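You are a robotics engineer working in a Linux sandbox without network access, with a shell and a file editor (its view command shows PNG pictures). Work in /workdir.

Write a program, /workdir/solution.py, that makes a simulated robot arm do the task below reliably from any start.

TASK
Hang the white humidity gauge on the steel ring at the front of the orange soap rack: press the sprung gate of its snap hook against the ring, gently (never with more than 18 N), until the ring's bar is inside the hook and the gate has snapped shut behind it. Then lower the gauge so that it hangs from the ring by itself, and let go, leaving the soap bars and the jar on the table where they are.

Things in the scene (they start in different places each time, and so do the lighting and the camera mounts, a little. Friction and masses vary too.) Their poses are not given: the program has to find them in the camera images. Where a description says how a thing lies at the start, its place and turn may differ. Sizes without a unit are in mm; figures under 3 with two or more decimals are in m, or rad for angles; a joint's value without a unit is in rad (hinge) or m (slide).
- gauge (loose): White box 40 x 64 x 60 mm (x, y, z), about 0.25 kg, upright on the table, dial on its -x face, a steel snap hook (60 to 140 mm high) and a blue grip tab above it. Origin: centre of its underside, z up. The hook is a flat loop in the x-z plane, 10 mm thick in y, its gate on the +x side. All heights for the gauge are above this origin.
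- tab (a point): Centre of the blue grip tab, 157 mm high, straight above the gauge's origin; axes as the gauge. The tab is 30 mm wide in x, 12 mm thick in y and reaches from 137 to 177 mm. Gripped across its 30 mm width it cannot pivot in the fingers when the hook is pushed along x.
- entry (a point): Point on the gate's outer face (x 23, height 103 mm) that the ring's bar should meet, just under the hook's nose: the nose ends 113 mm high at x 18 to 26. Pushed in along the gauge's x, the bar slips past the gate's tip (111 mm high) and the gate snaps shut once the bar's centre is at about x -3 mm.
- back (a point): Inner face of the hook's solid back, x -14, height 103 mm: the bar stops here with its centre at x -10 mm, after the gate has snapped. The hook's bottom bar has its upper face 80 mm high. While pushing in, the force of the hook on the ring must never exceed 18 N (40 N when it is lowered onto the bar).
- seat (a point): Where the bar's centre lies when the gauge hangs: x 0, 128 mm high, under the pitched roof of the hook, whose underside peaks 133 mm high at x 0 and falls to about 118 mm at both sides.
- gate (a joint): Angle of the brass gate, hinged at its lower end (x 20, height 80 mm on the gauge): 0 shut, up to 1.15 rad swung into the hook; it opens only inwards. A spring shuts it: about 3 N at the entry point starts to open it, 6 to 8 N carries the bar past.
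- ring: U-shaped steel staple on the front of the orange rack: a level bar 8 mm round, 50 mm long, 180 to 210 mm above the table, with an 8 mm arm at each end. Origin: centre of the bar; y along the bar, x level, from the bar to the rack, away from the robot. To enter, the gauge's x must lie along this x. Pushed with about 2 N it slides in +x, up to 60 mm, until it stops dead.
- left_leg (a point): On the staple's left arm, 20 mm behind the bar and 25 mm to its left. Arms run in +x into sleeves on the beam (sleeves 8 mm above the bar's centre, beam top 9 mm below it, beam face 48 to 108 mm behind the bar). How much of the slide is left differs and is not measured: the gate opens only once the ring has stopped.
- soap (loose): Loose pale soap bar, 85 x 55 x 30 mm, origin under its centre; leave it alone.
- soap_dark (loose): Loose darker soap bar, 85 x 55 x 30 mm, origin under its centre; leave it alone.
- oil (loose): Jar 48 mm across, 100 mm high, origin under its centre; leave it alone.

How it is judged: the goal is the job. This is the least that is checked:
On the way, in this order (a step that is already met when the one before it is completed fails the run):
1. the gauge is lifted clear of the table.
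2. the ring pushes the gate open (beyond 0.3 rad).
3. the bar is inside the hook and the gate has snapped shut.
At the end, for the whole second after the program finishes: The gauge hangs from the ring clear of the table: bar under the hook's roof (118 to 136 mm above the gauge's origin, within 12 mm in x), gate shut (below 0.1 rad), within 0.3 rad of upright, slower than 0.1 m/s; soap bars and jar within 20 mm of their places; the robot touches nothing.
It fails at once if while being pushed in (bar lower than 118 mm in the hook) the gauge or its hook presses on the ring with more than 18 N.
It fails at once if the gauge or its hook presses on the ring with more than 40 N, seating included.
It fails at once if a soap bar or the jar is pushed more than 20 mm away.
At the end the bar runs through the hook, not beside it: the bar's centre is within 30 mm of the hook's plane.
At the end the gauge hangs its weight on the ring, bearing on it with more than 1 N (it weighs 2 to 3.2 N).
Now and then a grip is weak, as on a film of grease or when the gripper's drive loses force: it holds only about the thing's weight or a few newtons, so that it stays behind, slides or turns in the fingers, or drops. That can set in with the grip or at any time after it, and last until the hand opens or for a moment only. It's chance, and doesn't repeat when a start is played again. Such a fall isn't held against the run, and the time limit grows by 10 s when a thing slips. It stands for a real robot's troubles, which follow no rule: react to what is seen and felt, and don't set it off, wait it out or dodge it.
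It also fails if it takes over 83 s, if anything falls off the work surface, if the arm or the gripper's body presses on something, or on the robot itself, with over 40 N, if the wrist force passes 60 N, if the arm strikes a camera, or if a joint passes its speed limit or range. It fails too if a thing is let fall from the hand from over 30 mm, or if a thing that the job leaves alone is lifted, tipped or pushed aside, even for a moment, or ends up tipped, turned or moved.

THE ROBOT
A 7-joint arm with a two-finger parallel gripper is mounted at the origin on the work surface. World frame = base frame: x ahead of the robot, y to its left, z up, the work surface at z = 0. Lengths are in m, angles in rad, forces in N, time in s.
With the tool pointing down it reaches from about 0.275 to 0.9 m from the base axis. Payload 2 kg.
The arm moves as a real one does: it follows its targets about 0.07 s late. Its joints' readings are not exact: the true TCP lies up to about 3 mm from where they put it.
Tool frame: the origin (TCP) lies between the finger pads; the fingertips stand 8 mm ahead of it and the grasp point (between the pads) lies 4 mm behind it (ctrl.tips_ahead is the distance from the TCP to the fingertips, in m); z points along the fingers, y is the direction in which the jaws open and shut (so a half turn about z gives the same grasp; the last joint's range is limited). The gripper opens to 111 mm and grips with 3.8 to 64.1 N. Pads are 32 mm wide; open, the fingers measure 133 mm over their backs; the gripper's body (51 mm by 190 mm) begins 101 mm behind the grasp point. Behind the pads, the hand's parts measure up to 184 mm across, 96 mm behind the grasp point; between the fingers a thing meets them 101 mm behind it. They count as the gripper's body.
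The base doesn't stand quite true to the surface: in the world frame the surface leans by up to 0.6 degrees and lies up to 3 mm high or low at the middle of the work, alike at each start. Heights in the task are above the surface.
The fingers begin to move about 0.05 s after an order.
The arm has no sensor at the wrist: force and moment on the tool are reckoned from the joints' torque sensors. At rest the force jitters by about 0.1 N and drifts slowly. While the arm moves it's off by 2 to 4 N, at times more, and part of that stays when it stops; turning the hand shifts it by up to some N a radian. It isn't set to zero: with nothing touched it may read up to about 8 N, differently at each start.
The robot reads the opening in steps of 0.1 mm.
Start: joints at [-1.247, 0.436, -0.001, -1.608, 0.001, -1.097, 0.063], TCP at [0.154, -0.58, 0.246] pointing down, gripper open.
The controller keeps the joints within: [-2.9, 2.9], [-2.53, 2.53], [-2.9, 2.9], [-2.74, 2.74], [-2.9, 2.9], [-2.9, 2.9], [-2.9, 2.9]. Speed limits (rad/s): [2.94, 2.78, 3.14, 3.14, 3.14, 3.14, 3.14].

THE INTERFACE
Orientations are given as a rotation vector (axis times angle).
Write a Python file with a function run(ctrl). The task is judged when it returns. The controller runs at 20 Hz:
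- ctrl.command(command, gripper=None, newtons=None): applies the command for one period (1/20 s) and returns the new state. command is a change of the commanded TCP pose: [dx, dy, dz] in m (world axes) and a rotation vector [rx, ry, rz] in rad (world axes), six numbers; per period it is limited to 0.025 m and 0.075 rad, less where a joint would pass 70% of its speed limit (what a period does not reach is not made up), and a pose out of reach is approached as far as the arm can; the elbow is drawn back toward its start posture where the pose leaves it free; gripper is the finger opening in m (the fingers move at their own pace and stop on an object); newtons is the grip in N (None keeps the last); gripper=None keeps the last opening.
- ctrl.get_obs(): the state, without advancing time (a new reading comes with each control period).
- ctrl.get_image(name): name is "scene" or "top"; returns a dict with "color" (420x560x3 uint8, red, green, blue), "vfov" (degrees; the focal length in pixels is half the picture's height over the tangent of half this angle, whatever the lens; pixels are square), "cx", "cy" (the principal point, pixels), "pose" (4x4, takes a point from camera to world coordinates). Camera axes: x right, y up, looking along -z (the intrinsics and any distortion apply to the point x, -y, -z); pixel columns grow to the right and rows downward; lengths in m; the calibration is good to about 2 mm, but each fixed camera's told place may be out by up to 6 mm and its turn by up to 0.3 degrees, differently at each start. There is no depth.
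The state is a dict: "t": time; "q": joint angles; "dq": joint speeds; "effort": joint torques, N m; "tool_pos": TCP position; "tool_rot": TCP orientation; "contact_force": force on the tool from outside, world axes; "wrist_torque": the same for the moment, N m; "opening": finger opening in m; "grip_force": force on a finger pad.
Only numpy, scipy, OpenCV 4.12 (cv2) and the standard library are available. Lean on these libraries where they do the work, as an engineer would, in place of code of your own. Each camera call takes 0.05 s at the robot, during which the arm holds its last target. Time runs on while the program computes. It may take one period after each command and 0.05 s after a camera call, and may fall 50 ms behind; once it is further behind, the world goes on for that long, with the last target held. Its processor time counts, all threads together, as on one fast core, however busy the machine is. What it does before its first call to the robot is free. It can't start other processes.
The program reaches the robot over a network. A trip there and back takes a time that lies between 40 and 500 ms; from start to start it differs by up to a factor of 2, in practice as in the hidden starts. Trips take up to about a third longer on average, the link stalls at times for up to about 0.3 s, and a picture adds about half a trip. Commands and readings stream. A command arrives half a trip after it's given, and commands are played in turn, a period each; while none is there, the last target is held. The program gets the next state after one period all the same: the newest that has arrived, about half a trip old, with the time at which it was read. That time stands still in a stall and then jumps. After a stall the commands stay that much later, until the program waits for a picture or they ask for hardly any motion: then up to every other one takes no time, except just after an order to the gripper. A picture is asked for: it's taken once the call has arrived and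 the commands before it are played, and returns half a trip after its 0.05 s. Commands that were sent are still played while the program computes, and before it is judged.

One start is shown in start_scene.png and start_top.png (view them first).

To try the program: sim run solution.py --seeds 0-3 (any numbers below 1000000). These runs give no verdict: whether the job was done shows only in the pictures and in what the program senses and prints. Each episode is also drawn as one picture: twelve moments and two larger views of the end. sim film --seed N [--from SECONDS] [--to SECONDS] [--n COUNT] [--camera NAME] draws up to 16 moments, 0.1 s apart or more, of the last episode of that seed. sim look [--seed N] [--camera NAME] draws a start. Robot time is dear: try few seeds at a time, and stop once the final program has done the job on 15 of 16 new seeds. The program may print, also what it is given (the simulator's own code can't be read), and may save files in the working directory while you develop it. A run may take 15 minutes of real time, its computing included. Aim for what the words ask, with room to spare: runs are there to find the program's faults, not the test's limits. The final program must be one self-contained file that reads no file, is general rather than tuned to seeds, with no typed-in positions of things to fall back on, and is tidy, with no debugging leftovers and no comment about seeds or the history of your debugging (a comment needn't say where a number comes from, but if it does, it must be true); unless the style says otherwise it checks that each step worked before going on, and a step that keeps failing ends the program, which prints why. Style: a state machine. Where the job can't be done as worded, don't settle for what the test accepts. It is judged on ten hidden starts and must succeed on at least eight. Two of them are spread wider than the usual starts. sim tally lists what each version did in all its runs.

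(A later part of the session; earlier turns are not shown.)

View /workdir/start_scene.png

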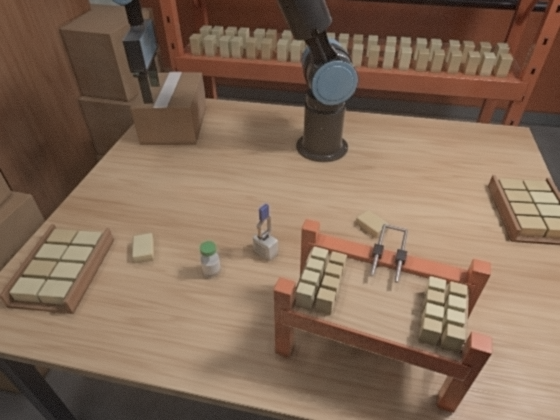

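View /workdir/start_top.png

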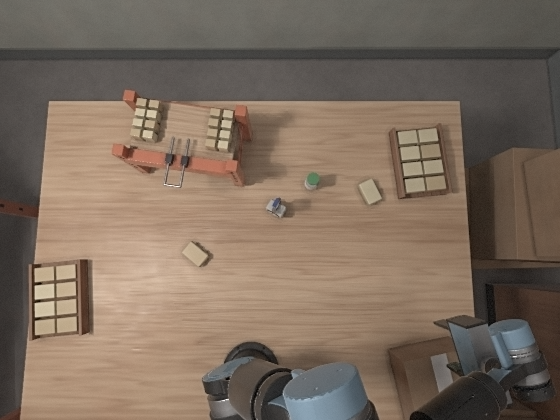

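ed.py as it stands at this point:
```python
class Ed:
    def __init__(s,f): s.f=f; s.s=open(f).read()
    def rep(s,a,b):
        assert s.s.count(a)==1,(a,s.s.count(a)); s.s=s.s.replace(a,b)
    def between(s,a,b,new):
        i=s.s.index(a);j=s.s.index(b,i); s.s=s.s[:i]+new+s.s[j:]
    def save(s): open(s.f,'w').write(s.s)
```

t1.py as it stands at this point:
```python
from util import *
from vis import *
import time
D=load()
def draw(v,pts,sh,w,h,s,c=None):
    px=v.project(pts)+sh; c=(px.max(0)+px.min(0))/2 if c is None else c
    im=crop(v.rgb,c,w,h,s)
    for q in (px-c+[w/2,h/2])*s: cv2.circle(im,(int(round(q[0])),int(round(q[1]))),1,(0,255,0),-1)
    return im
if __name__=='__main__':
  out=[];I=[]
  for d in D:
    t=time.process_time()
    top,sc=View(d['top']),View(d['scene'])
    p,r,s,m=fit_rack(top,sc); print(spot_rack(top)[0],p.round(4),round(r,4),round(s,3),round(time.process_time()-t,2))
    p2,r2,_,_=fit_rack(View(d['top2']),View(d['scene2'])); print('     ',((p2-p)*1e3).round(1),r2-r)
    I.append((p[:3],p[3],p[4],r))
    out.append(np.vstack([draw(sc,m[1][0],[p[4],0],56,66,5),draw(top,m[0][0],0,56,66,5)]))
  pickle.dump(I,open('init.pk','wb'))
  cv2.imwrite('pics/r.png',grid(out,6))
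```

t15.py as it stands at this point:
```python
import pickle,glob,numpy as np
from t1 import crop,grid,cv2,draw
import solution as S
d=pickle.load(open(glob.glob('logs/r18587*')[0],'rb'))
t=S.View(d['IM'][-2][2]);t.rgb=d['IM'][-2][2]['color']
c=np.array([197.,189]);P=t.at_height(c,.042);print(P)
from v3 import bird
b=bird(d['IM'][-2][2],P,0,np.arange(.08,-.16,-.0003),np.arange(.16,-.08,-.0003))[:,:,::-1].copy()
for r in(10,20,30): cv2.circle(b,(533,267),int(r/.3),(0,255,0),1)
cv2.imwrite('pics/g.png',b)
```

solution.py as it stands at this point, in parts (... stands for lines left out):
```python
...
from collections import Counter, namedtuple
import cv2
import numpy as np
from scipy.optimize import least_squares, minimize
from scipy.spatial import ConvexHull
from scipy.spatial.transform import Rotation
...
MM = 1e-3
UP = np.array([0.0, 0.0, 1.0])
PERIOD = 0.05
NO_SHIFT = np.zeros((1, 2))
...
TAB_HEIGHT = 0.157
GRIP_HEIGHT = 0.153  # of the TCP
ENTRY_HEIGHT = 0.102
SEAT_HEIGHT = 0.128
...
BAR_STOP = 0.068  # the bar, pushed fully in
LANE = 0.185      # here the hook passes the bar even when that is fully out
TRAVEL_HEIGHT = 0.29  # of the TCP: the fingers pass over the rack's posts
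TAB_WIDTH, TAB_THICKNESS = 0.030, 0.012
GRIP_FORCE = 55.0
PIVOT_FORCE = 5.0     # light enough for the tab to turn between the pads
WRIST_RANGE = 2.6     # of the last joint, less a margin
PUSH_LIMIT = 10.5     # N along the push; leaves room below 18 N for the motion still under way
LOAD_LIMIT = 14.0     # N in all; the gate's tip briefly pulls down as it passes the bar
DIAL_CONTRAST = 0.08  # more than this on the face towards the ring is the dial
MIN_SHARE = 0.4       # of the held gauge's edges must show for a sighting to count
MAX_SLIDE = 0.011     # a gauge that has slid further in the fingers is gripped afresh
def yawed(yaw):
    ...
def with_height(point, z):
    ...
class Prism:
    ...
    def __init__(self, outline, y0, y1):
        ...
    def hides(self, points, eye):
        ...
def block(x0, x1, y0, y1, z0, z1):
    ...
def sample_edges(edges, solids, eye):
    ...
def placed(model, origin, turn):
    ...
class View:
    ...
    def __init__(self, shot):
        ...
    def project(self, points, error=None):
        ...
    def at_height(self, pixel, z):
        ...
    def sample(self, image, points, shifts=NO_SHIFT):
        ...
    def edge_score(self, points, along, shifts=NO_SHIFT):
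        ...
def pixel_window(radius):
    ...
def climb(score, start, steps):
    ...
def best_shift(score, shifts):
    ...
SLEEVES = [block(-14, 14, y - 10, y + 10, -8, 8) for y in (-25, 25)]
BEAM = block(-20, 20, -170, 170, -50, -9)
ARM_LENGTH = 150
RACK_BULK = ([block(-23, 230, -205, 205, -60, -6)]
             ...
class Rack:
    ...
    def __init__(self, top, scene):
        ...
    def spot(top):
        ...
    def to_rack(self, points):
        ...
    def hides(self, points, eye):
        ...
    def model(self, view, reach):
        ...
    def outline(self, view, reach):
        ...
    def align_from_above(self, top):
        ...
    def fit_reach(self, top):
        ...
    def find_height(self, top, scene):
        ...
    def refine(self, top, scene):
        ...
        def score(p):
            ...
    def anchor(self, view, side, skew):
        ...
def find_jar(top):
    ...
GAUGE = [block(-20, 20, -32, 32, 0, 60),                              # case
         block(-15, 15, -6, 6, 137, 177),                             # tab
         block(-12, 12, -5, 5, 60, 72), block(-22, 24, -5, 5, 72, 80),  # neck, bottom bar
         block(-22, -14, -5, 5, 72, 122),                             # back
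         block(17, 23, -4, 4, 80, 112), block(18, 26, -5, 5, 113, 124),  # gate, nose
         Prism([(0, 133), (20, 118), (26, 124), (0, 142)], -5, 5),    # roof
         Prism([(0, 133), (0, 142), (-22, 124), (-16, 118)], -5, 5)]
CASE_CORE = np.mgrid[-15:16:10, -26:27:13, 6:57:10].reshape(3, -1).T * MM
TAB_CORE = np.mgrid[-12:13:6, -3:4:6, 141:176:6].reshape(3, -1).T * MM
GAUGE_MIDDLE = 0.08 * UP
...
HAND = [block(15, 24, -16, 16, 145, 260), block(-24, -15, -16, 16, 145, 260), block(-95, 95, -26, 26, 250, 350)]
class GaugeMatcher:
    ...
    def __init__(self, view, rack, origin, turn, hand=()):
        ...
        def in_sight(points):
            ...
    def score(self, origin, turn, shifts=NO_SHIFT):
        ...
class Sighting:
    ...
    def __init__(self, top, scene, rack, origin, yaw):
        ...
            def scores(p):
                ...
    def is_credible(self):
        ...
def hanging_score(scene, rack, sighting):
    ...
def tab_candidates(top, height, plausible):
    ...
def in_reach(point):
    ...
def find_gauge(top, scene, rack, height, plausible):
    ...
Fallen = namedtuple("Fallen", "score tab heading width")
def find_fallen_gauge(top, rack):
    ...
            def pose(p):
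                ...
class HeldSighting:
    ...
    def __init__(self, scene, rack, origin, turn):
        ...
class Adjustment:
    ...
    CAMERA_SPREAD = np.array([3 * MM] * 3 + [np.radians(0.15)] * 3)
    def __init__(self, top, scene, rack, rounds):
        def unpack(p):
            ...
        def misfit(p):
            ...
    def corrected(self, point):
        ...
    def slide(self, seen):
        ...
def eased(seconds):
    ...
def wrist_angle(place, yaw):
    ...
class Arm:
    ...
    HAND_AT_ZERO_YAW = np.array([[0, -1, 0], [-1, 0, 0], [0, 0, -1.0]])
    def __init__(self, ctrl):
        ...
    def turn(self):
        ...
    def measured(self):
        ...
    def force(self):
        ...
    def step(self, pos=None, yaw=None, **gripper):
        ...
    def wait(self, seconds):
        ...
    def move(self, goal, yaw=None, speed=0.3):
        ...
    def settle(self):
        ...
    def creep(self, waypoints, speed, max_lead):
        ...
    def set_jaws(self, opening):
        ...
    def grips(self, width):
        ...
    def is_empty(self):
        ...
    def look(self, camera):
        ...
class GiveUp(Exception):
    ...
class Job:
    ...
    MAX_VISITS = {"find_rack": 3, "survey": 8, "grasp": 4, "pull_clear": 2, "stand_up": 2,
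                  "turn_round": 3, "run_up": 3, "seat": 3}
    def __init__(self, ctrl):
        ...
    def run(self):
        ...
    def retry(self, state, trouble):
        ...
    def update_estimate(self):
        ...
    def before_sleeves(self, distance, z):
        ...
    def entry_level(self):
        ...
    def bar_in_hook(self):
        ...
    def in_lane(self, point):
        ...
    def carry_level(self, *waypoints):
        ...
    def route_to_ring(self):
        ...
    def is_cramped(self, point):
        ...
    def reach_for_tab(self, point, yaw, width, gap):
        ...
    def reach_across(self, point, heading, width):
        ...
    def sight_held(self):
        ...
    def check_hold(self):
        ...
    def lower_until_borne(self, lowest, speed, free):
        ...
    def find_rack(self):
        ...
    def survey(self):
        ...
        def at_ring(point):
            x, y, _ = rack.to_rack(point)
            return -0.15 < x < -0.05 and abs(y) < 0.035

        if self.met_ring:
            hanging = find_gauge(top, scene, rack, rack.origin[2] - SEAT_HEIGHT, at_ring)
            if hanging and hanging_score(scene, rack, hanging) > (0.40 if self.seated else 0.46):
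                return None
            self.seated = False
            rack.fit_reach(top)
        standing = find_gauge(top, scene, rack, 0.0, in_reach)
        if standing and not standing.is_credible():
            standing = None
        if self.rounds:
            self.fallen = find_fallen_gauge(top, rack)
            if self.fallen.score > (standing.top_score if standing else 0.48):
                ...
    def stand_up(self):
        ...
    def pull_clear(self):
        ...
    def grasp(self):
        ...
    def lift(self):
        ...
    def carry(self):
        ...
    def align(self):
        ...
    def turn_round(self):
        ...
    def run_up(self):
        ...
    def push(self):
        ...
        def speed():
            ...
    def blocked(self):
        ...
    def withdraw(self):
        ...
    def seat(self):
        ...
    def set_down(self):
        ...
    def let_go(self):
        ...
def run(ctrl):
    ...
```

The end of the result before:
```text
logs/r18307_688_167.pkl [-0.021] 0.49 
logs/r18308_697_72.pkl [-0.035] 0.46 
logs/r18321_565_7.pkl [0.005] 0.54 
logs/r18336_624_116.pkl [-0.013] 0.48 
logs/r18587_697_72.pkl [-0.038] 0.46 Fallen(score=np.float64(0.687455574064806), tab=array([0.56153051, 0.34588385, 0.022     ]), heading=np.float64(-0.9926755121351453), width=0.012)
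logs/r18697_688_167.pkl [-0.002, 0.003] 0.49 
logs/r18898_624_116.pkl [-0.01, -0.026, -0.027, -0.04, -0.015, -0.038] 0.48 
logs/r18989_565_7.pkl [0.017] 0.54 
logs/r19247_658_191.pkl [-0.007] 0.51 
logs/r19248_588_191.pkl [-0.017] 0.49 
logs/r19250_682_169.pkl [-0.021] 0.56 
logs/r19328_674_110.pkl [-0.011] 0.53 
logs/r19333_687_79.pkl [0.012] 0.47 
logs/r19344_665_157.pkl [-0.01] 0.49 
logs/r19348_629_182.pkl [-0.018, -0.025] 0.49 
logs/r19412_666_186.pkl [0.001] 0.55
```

```bash
cd /workdir; python3 - <<'E'
from ed import Ed
e=Ed('solution.py')
e.rep("(standing.top_score if standing else 0.48)","(standing.top_score + 0.08 if standing else 0.52)")
e.save()
E
(cat solution.py wrap.py faults.py; echo "FAULT=CASES['a']") > dev_a.py; sim run dev_a.py --seeds 3,12,16
```

```text
seed 3: stopped at 93.01 s: out of time (93.01 s, 4.64 s of it while the program computed)
  peaks (forces smoothed over 0.04 s; joint_speed as a share of its limit): {'wrist_N': 10.9, 'joint_speed': 0.4}
  printed:
      gauge h=0.000 ([0.491, -0.069, 0.0], 'yaw 0.25 top 0.69 scene 0.64 share 0.77')
      held 0.60 share 0.55 slide 0.3 dial -0.001
      held 0.63 share 0.77 slide -0.8 dial -0.016
      held 0.58 share 0.77 slide 2.0 dial -0.035
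      FAULT drop push 15.9
    16.2 s: the grip gave way at the ring; next: withdraw.
    16.6 s: the gauge slipped out of the fingers at the ring; next: let_go.
      gauge h=0.074 ([0.627, 0.071, 0.074], 'yaw 0.00 top 0.32 scene 0.34 share 0.56')
      hanging score 0.18
      gauge h=0.000 ([0.703, -0.274, 0.0], 'yaw 1.30 top 0.50 scene 0.35 share 0.86')
      Fallen(score=np.float64(0.7196447613780059), tab=array([0.53229809, 0.33622275, 0.032     ]), heading=np.float64(-1.0186071851567846), width=0.03)
    20.5 s: the gauge has fallen over; next: stand_up.
      gauge h=0.074 ([0.628, 0.071, 0.074], 'yaw 0.01 top 0.31 scene 0.34 share 0.56')
      hanging score 0.18
      gauge h=0.000 ([0.703, -0.274, 0.0], 'yaw 1.31 top 0.50 scene 0.35 share 0.86')
      Fallen(score=np.float64(0.7044342942560142), tab=array([0.53341094, 0.33613347, 0.032     ]), heading=np.float64(-1.046690549186477), width=0.03)
    42.6 s: the gauge has fallen over; next: stand_up.
      gauge h=0.074 None
      gauge h=0.000 ([0.638, 0.152, 0.0], 'yaw 0.51 top 0.61 scene 0.65 share 0.16')
      Fallen(score=np.float64(0.4968213903049088), tab=array([ 0.13960838, -0.33032682,  0.032     ]), heading=np.float64(-2.868773847311631), width=0.03)
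      held 0.51 share 0.08 slide -30.5 dial -0.002
      held 0.50 share 0.49 slide -1.8 dial -0.002
      held 0.58 share 0.77 slide -2.5 dial -0.040
      seat from bar_x 1.3
      first touch err 1.8
      logs/r20011_697_72.pkl rack [0.698  0.0723 0.2029] yaw -0.27 score 0.53 jar [ 0.71 -0.28  0.1 ]
      find_rack@0.0 survey@0.0 grasp@0.0 lift@6.9 carry@8.7 align@11.1 run_up@12.5 push@13.1 withdraw@16.2 let_go@16.6 survey@20.5 stand_up@20.5 let_go@35.4 survey@42.6 stand_up@42.6 let_go@57.1 survey@64.1 grasp@64.1 lift@72.1 carry@73.6 align@76.0 run_up@77.6 push@78.2 seat@86.4 let_go@90.6
seed 12: stopped at 31.03 s: the force at the wrist passed 60 N (31.03 s, 2.41 s of it while the program computed)
  peaks (forces smoothed over 0.04 s; joint_speed as a share of its limit): {'wrist_N': 70.62, 'joint_speed': 0.42}
  printed:
      gauge h=0.000 ([0.563, -0.268, 0.0], 'yaw 0.49 top 0.71 scene 0.55 share 1.00')
      held 0.56 share 0.81 slide 0.8 dial -0.006
      held 0.52 share 0.82 slide -0.4 dial -0.040
      held 0.60 share 0.81 slide 5.6 dial -0.002
      FAULT drop push 18.4
    18.6 s: the grip gave way at the ring; next: withdraw.
    19.1 s: the gauge slipped out of the fingers at the ring; next: let_go.
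      gauge h=0.052 ([0.59, 0.207, 0.052], 'yaw 1.50 top 0.38 scene 0.49 share 0.61')
      hanging score 0.33
      gauge h=0.000 ([0.69, -0.298, 0.0], 'yaw 0.83 top 0.47 scene 0.29 share 1.00')
      Fallen(score=np.float64(0.6522152865492066), tab=array([0.36057578, 0.26911107, 0.022     ]), heading=np.float64(-0.36697977580974134), width=0.012)
    23.3 s: the gauge has fallen over; next: stand_up.
      logs/r19857_658_191.pkl rack [0.6556 0.1901 0.1861] yaw -0.15 score 0.51 jar [ 0.7 -0.3  0.1]
      find_rack@0.0 survey@0.0 grasp@0.0 lift@6.8 carry@8.4 align@13.4 run_up@15.1 push@15.7 withdraw@18.6 let_go@19.1 survey@23.3 stand_up@23.3
seed 16: ran (67.98 s, 3.54 s of it while the program computed)
  peaks (forces smoothed over 0.04 s; joint_speed as a share of its limit): {'wrist_N': 11.22, 'joint_speed': 0.45}
  printed:
      gauge h=0.000 ([0.489, -0.288, 0.0], 'yaw -0.54 top 0.65 scene 0.58 share 1.00')
      held 0.56 share 0.91 slide -2.5 dial -0.017
      held 0.57 share 0.91 slide 0.6 dial -0.017
      held 0.64 share 0.82 slide 1.4 dial -0.006
      FAULT drop push 16.8
    17.1 s: the grip gave way at the ring; next: withdraw.
    17.6 s: the gauge slipped out of the fingers at the ring; next: let_go.
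      gauge h=0.045 None
      gauge h=0.000 ([0.684, -0.255, 0.0], 'yaw 1.35 top 0.46 scene 0.33 share 1.00')
      Fallen(score=np.float64(0.6986806138342481), tab=array([0.35354604, 0.11652318, 0.022     ]), heading=np.float64(-0.07176508512903598), width=0.012)
    21.6 s: the gauge has fallen over; next: stand_up.
      gauge h=0.045 None
      gauge h=0.000 ([0.532, 0.099, 0.0], 'yaw -0.07 top 0.66 scene 0.60 share 0.75')
      Fallen(score=np.float64(0.5146454800085586), tab=array([ 0.13073496, -0.2988622 ,  0.032     ]), heading=np.float64(-2.835028852364658), width=0.03)
      held 0.53 share 0.52 slide -1.9 dial -0.034
      held 0.54 share 0.79 slide -3.4 dial -0.024
      held 0.60 share 0.81 slide 5.6 dial -0.034
      seat from bar_x 2.6
      first touch err 3.6
      gauge h=0.045 ([0.607, 0.112, 0.045], 'yaw -0.05 top 0.65 scene 0.66 share 0.53')
      hanging score 0.65
    The gauge hangs on the ring.
      logs/r19942_674_110.pkl rack [0.676  0.1117 0.1787] yaw -0.03 score 0.47 jar [ 0.69 -0.26  0.1 ]
      find_rack@0.0 survey@0.0 grasp@0.0 lift@6.2 carry@7.7 align@11.3 run_up@12.9 push@13.6 withdraw@17.1 let_go@17.6 survey@21.6 stand_up@21.6 let_go@33.9 survey@38.4 grasp@38.4 lift@46.2 carry@47.7 align@48.8 run_up@49.9 push@50.5 seat@57.9 let_go@61.7 survey@65.9
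seed 3 drawn, picture: /workdir/pics/film_37_3.png
seed 12 drawn, picture: /workdir/pics/film_37_12.png
seed 16 drawn, picture: /workdir/pics/film_37_16.png
3 run
```

```bash
cd /workdir; sim film --seed 3 --from 26 --to 58 --n 16; sim film --seed 12 --from 18 --to 31 --n 16; cat > t17.py <<'E'
import pickle,glob,numpy as np
np.set_printoptions(precision=3,suppress=True,linewidth=200)
for f,a in (('logs/r19857*',-24),('logs/r20011*',0)):
    L=[l for l in pickle.load(open(glob.glob(f)[0],'rb'))['L'] if l[0]=='stand_up']
    for ph,c,o in (L[-24::2] if a else L[150:300:8]): print(round(o['t'],2),o['tool_pos'],(o['tool_pos']-c)*1e3,o['contact_force'],o['opening'],round(o['grip_force'],1),o['q'])
E
python3 t17.py
```

```text
picture: /workdir/pics/part_0_3.png
picture: /workdir/pics/part_1_12.png
29.78 [0.361 0.271 0.22 ] [-0.13  -0.179 32.63 ] [ 2.347  2.769 -1.011] 0.03599 0.0 [ 0.453  0.165  0.319 -2.069 -0.065 -0.917  1.175]
29.88 [0.361 0.27  0.204] [-0.165 -0.203 33.843] [ 2.238  3.115 -0.287] 0.03599 0.0 [ 0.47   0.189  0.302 -2.087 -0.073 -0.875  1.181]
29.99 [0.361 0.27  0.186] [-0.208 -0.228 33.043] [ 2.479  3.082 -0.534] 0.03599 0.0 [ 0.489  0.218  0.283 -2.107 -0.082 -0.828  1.189]
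30.07 [0.361 0.27  0.172] [-0.245 -0.248 37.527] [ 2.46   3.006 -0.795] 0.03599 0.0 [ 0.502  0.239  0.27  -2.12  -0.089 -0.794  1.194]
30.18 [0.36  0.27  0.153] [-0.295 -0.281 35.592] [ 1.62   4.266 -1.439] 0.03599 0.0 [ 0.521  0.271  0.251 -2.137 -0.098 -0.744  1.202]
30.28 [0.359 0.27  0.139] [-1.659 -1.037 37.58 ] [ 0.828  3.042 -1.28 ] 0.03599 0.0 [ 0.534  0.298  0.237 -2.149 -0.105 -0.712  1.207]
30.38 [0.361 0.271 0.127] [ 0.48   0.497 41.368] [ 1.596  3.033 -0.215] 0.03599 0.0 [ 0.546  0.319  0.224 -2.159 -0.112 -0.672  1.213]
30.48 [0.361 0.271 0.108] [ 0.188 -0.137 37.362] [-0.866  3.478  3.209] 0.03599 1.9 [ 0.564  0.354  0.203 -2.172 -0.12  -0.625  1.219]
30.57 [0.361 0.271 0.093] [ 0.07  -0.188 34.998] [1.853 2.461 1.375] 0.03599 1.0 [ 0.579  0.385  0.186 -2.18  -0.126 -0.586  1.223]
30.68 [0.36  0.27  0.076] [-0.573 -0.445 29.736] [-2.39   3.814 14.349] 0.03599 7.3 [ 0.595  0.419  0.167 -2.188 -0.131 -0.545  1.227]
30.77 [0.359 0.269 0.064] [-1.657 -2.02  26.668] [0.036 2.005 0.763] 0.03599 0.7 [ 0.608  0.446  0.151 -2.193 -0.134 -0.518  1.229]
30.88 [0.361 0.271 0.05 ] [-0.141 -0.127 20.28 ] [ 1.555  3.268 -0.885] 0.03599 0.0 [ 0.622  0.475  0.135 -2.198 -0.134 -0.477  1.228]
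30.02 [0.532 0.338 0.03 ] [-0.154 -0.234  5.7  ] [ 0.486 -1.936  1.502] 0.054046 0.0 [ 0.531  0.713  0.139 -1.739 -0.142 -0.7   -1.377]
30.43 [0.532 0.338 0.025] [-0.077 -0.174  0.853] [ 0.438 -2.783  0.929] 0.054046 0.0 [ 0.545  0.723  0.119 -1.736 -0.124 -0.69  -1.392]
30.83 [0.532 0.338 0.024] [ 0.009 -0.027  0.432] [ 0.084 -2.551  0.908] 0.042212 0.0 [ 0.556  0.726  0.103 -1.73  -0.108 -0.69  -1.406]
31.23 [0.532 0.338 0.024] [-0.038  0.204 -0.574] [ 0.283 -2.284  0.219] 0.030012 5.0 [ 0.566  0.728  0.09  -1.726 -0.094 -0.69  -1.418]
31.63 [0.532 0.337 0.028] [-1.356  1.094 -7.722] [ 0.366 -2.073 -0.202] 0.030012 5.0 [ 0.572  0.725  0.079 -1.721 -0.081 -0.701 -1.431]
32.02 [0.534 0.334 0.046] [ -2.923   4.318 -11.071] [ 0.214 -1.629 -0.292] 0.027206 0.0 [ 0.572  0.701  0.07  -1.713 -0.068 -0.731 -1.448]
32.42 [0.54  0.324 0.07 ] [ -4.293   6.876 -13.063] [-1.08  -2.324 -0.449] 0.000488 0.0 [ 0.558  0.668  0.064 -1.7   -0.057 -0.775 -1.474]
32.82 [0.55  0.309 0.097] [ -6.677  10.734 -13.133] [-0.116 -2.544  0.291] 0.000488 0.0 [ 0.534  0.635  0.059 -1.682 -0.047 -0.826 -1.51 ]
33.22 [0.563 0.287 0.122] [ -8.433  13.561 -10.296] [-0.284 -1.117 -0.31 ] 0.000488 0.0 [ 0.496  0.607  0.054 -1.659 -0.04  -0.877 -1.558]
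33.63 [0.58  0.259 0.141] [-8.385 13.451 -5.525] [-0.813 -1.735 -1.022] 0.000488 0.0 [ 0.447  0.591  0.049 -1.632 -0.034 -0.919 -1.614]
34.03 [0.598 0.231 0.151] [-7.714 12.391 -1.586] [-0.831 -1.715 -0.651] 0.000488 0.0 [ 0.399  0.587  0.045 -1.608 -0.031 -0.946 -1.669]
34.42 [0.613 0.207 0.154] [-6.183  9.976  1.041] [-0.296 -1.14   0.367] 0.000488 0.0 [ 0.357  0.593  0.042 -1.588 -0.029 -0.96  -1.714]
34.83 [0.624 0.189 0.153] [-3.347  5.216  1.268] [ 0.63  -1.499  0.12 ] 0.000488 0.0 [ 0.326  0.604  0.04  -1.574 -0.028 -0.965 -1.748]
35.22 [0.629 0.181 0.151] [-0.357  0.352  0.467] [ 0.011 -2.03  -0.21 ] 0.000488 0.0 [ 0.313  0.609  0.039 -1.567 -0.027 -0.966 -1.763]
44.62 [ 0.154 -0.58   0.29 ] [-0.778 -1.129  0.422] [ 1.655  0.539 -0.211] 0.051484 0.0 [-0.976  0.512 -0.42  -1.458  0.213 -1.217  0.15 ]
45.03 [ 0.158 -0.57   0.29 ] [ -6.657 -14.621   0.298] [ 0.895 -0.099 -0.062] 0.054046 0.0 [-0.997  0.476 -0.358 -1.494  0.173 -1.203  0.151]
45.43 [ 0.173 -0.533  0.291] [-11.605 -27.455   0.505] [ 1.146  0.21  -0.571] 0.054046 0.0 [-0.976  0.402 -0.296 -1.589  0.124 -1.169  0.085]
45.83 [ 0.199 -0.471  0.291] [-15.514 -37.04    0.541] [1.35  0.341 0.087] 0.054046 0.0 [-0.917  0.295 -0.227 -1.725  0.073 -1.13  -0.029]
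46.23 [ 0.232 -0.39   0.291] [-18.719 -44.427   0.681] [ 1.037 -0.433  0.655] 0.054046 0.0 [-0.821  0.174 -0.149 -1.87   0.029 -1.099 -0.166]
```

View /workdir/pics/part_1_12.png

```bash
cd /workdir; cat > t15.py <<'E'
import pickle,glob,numpy as np
from t1 import crop,grid,cv2,draw
import solution as S
out=[]
for f in('logs/r19857*','logs/r20011*','logs/r19942*'):
  d=pickle.load(open(glob.glob(f)[0],'rb'))
  ims=[i for i in d['IM'] if i[0]=='survey'][2:4]
  for i in ims: out.append(crop(i[2]['color'],S.View(i[2]).project(np.array([.47,.22,.03])),140,110,4))
cv2.imwrite('pics/g.png',grid(out[::2]+out[1::2],3))
E
python3 t15.py
```

View /workdir/pics/g.png

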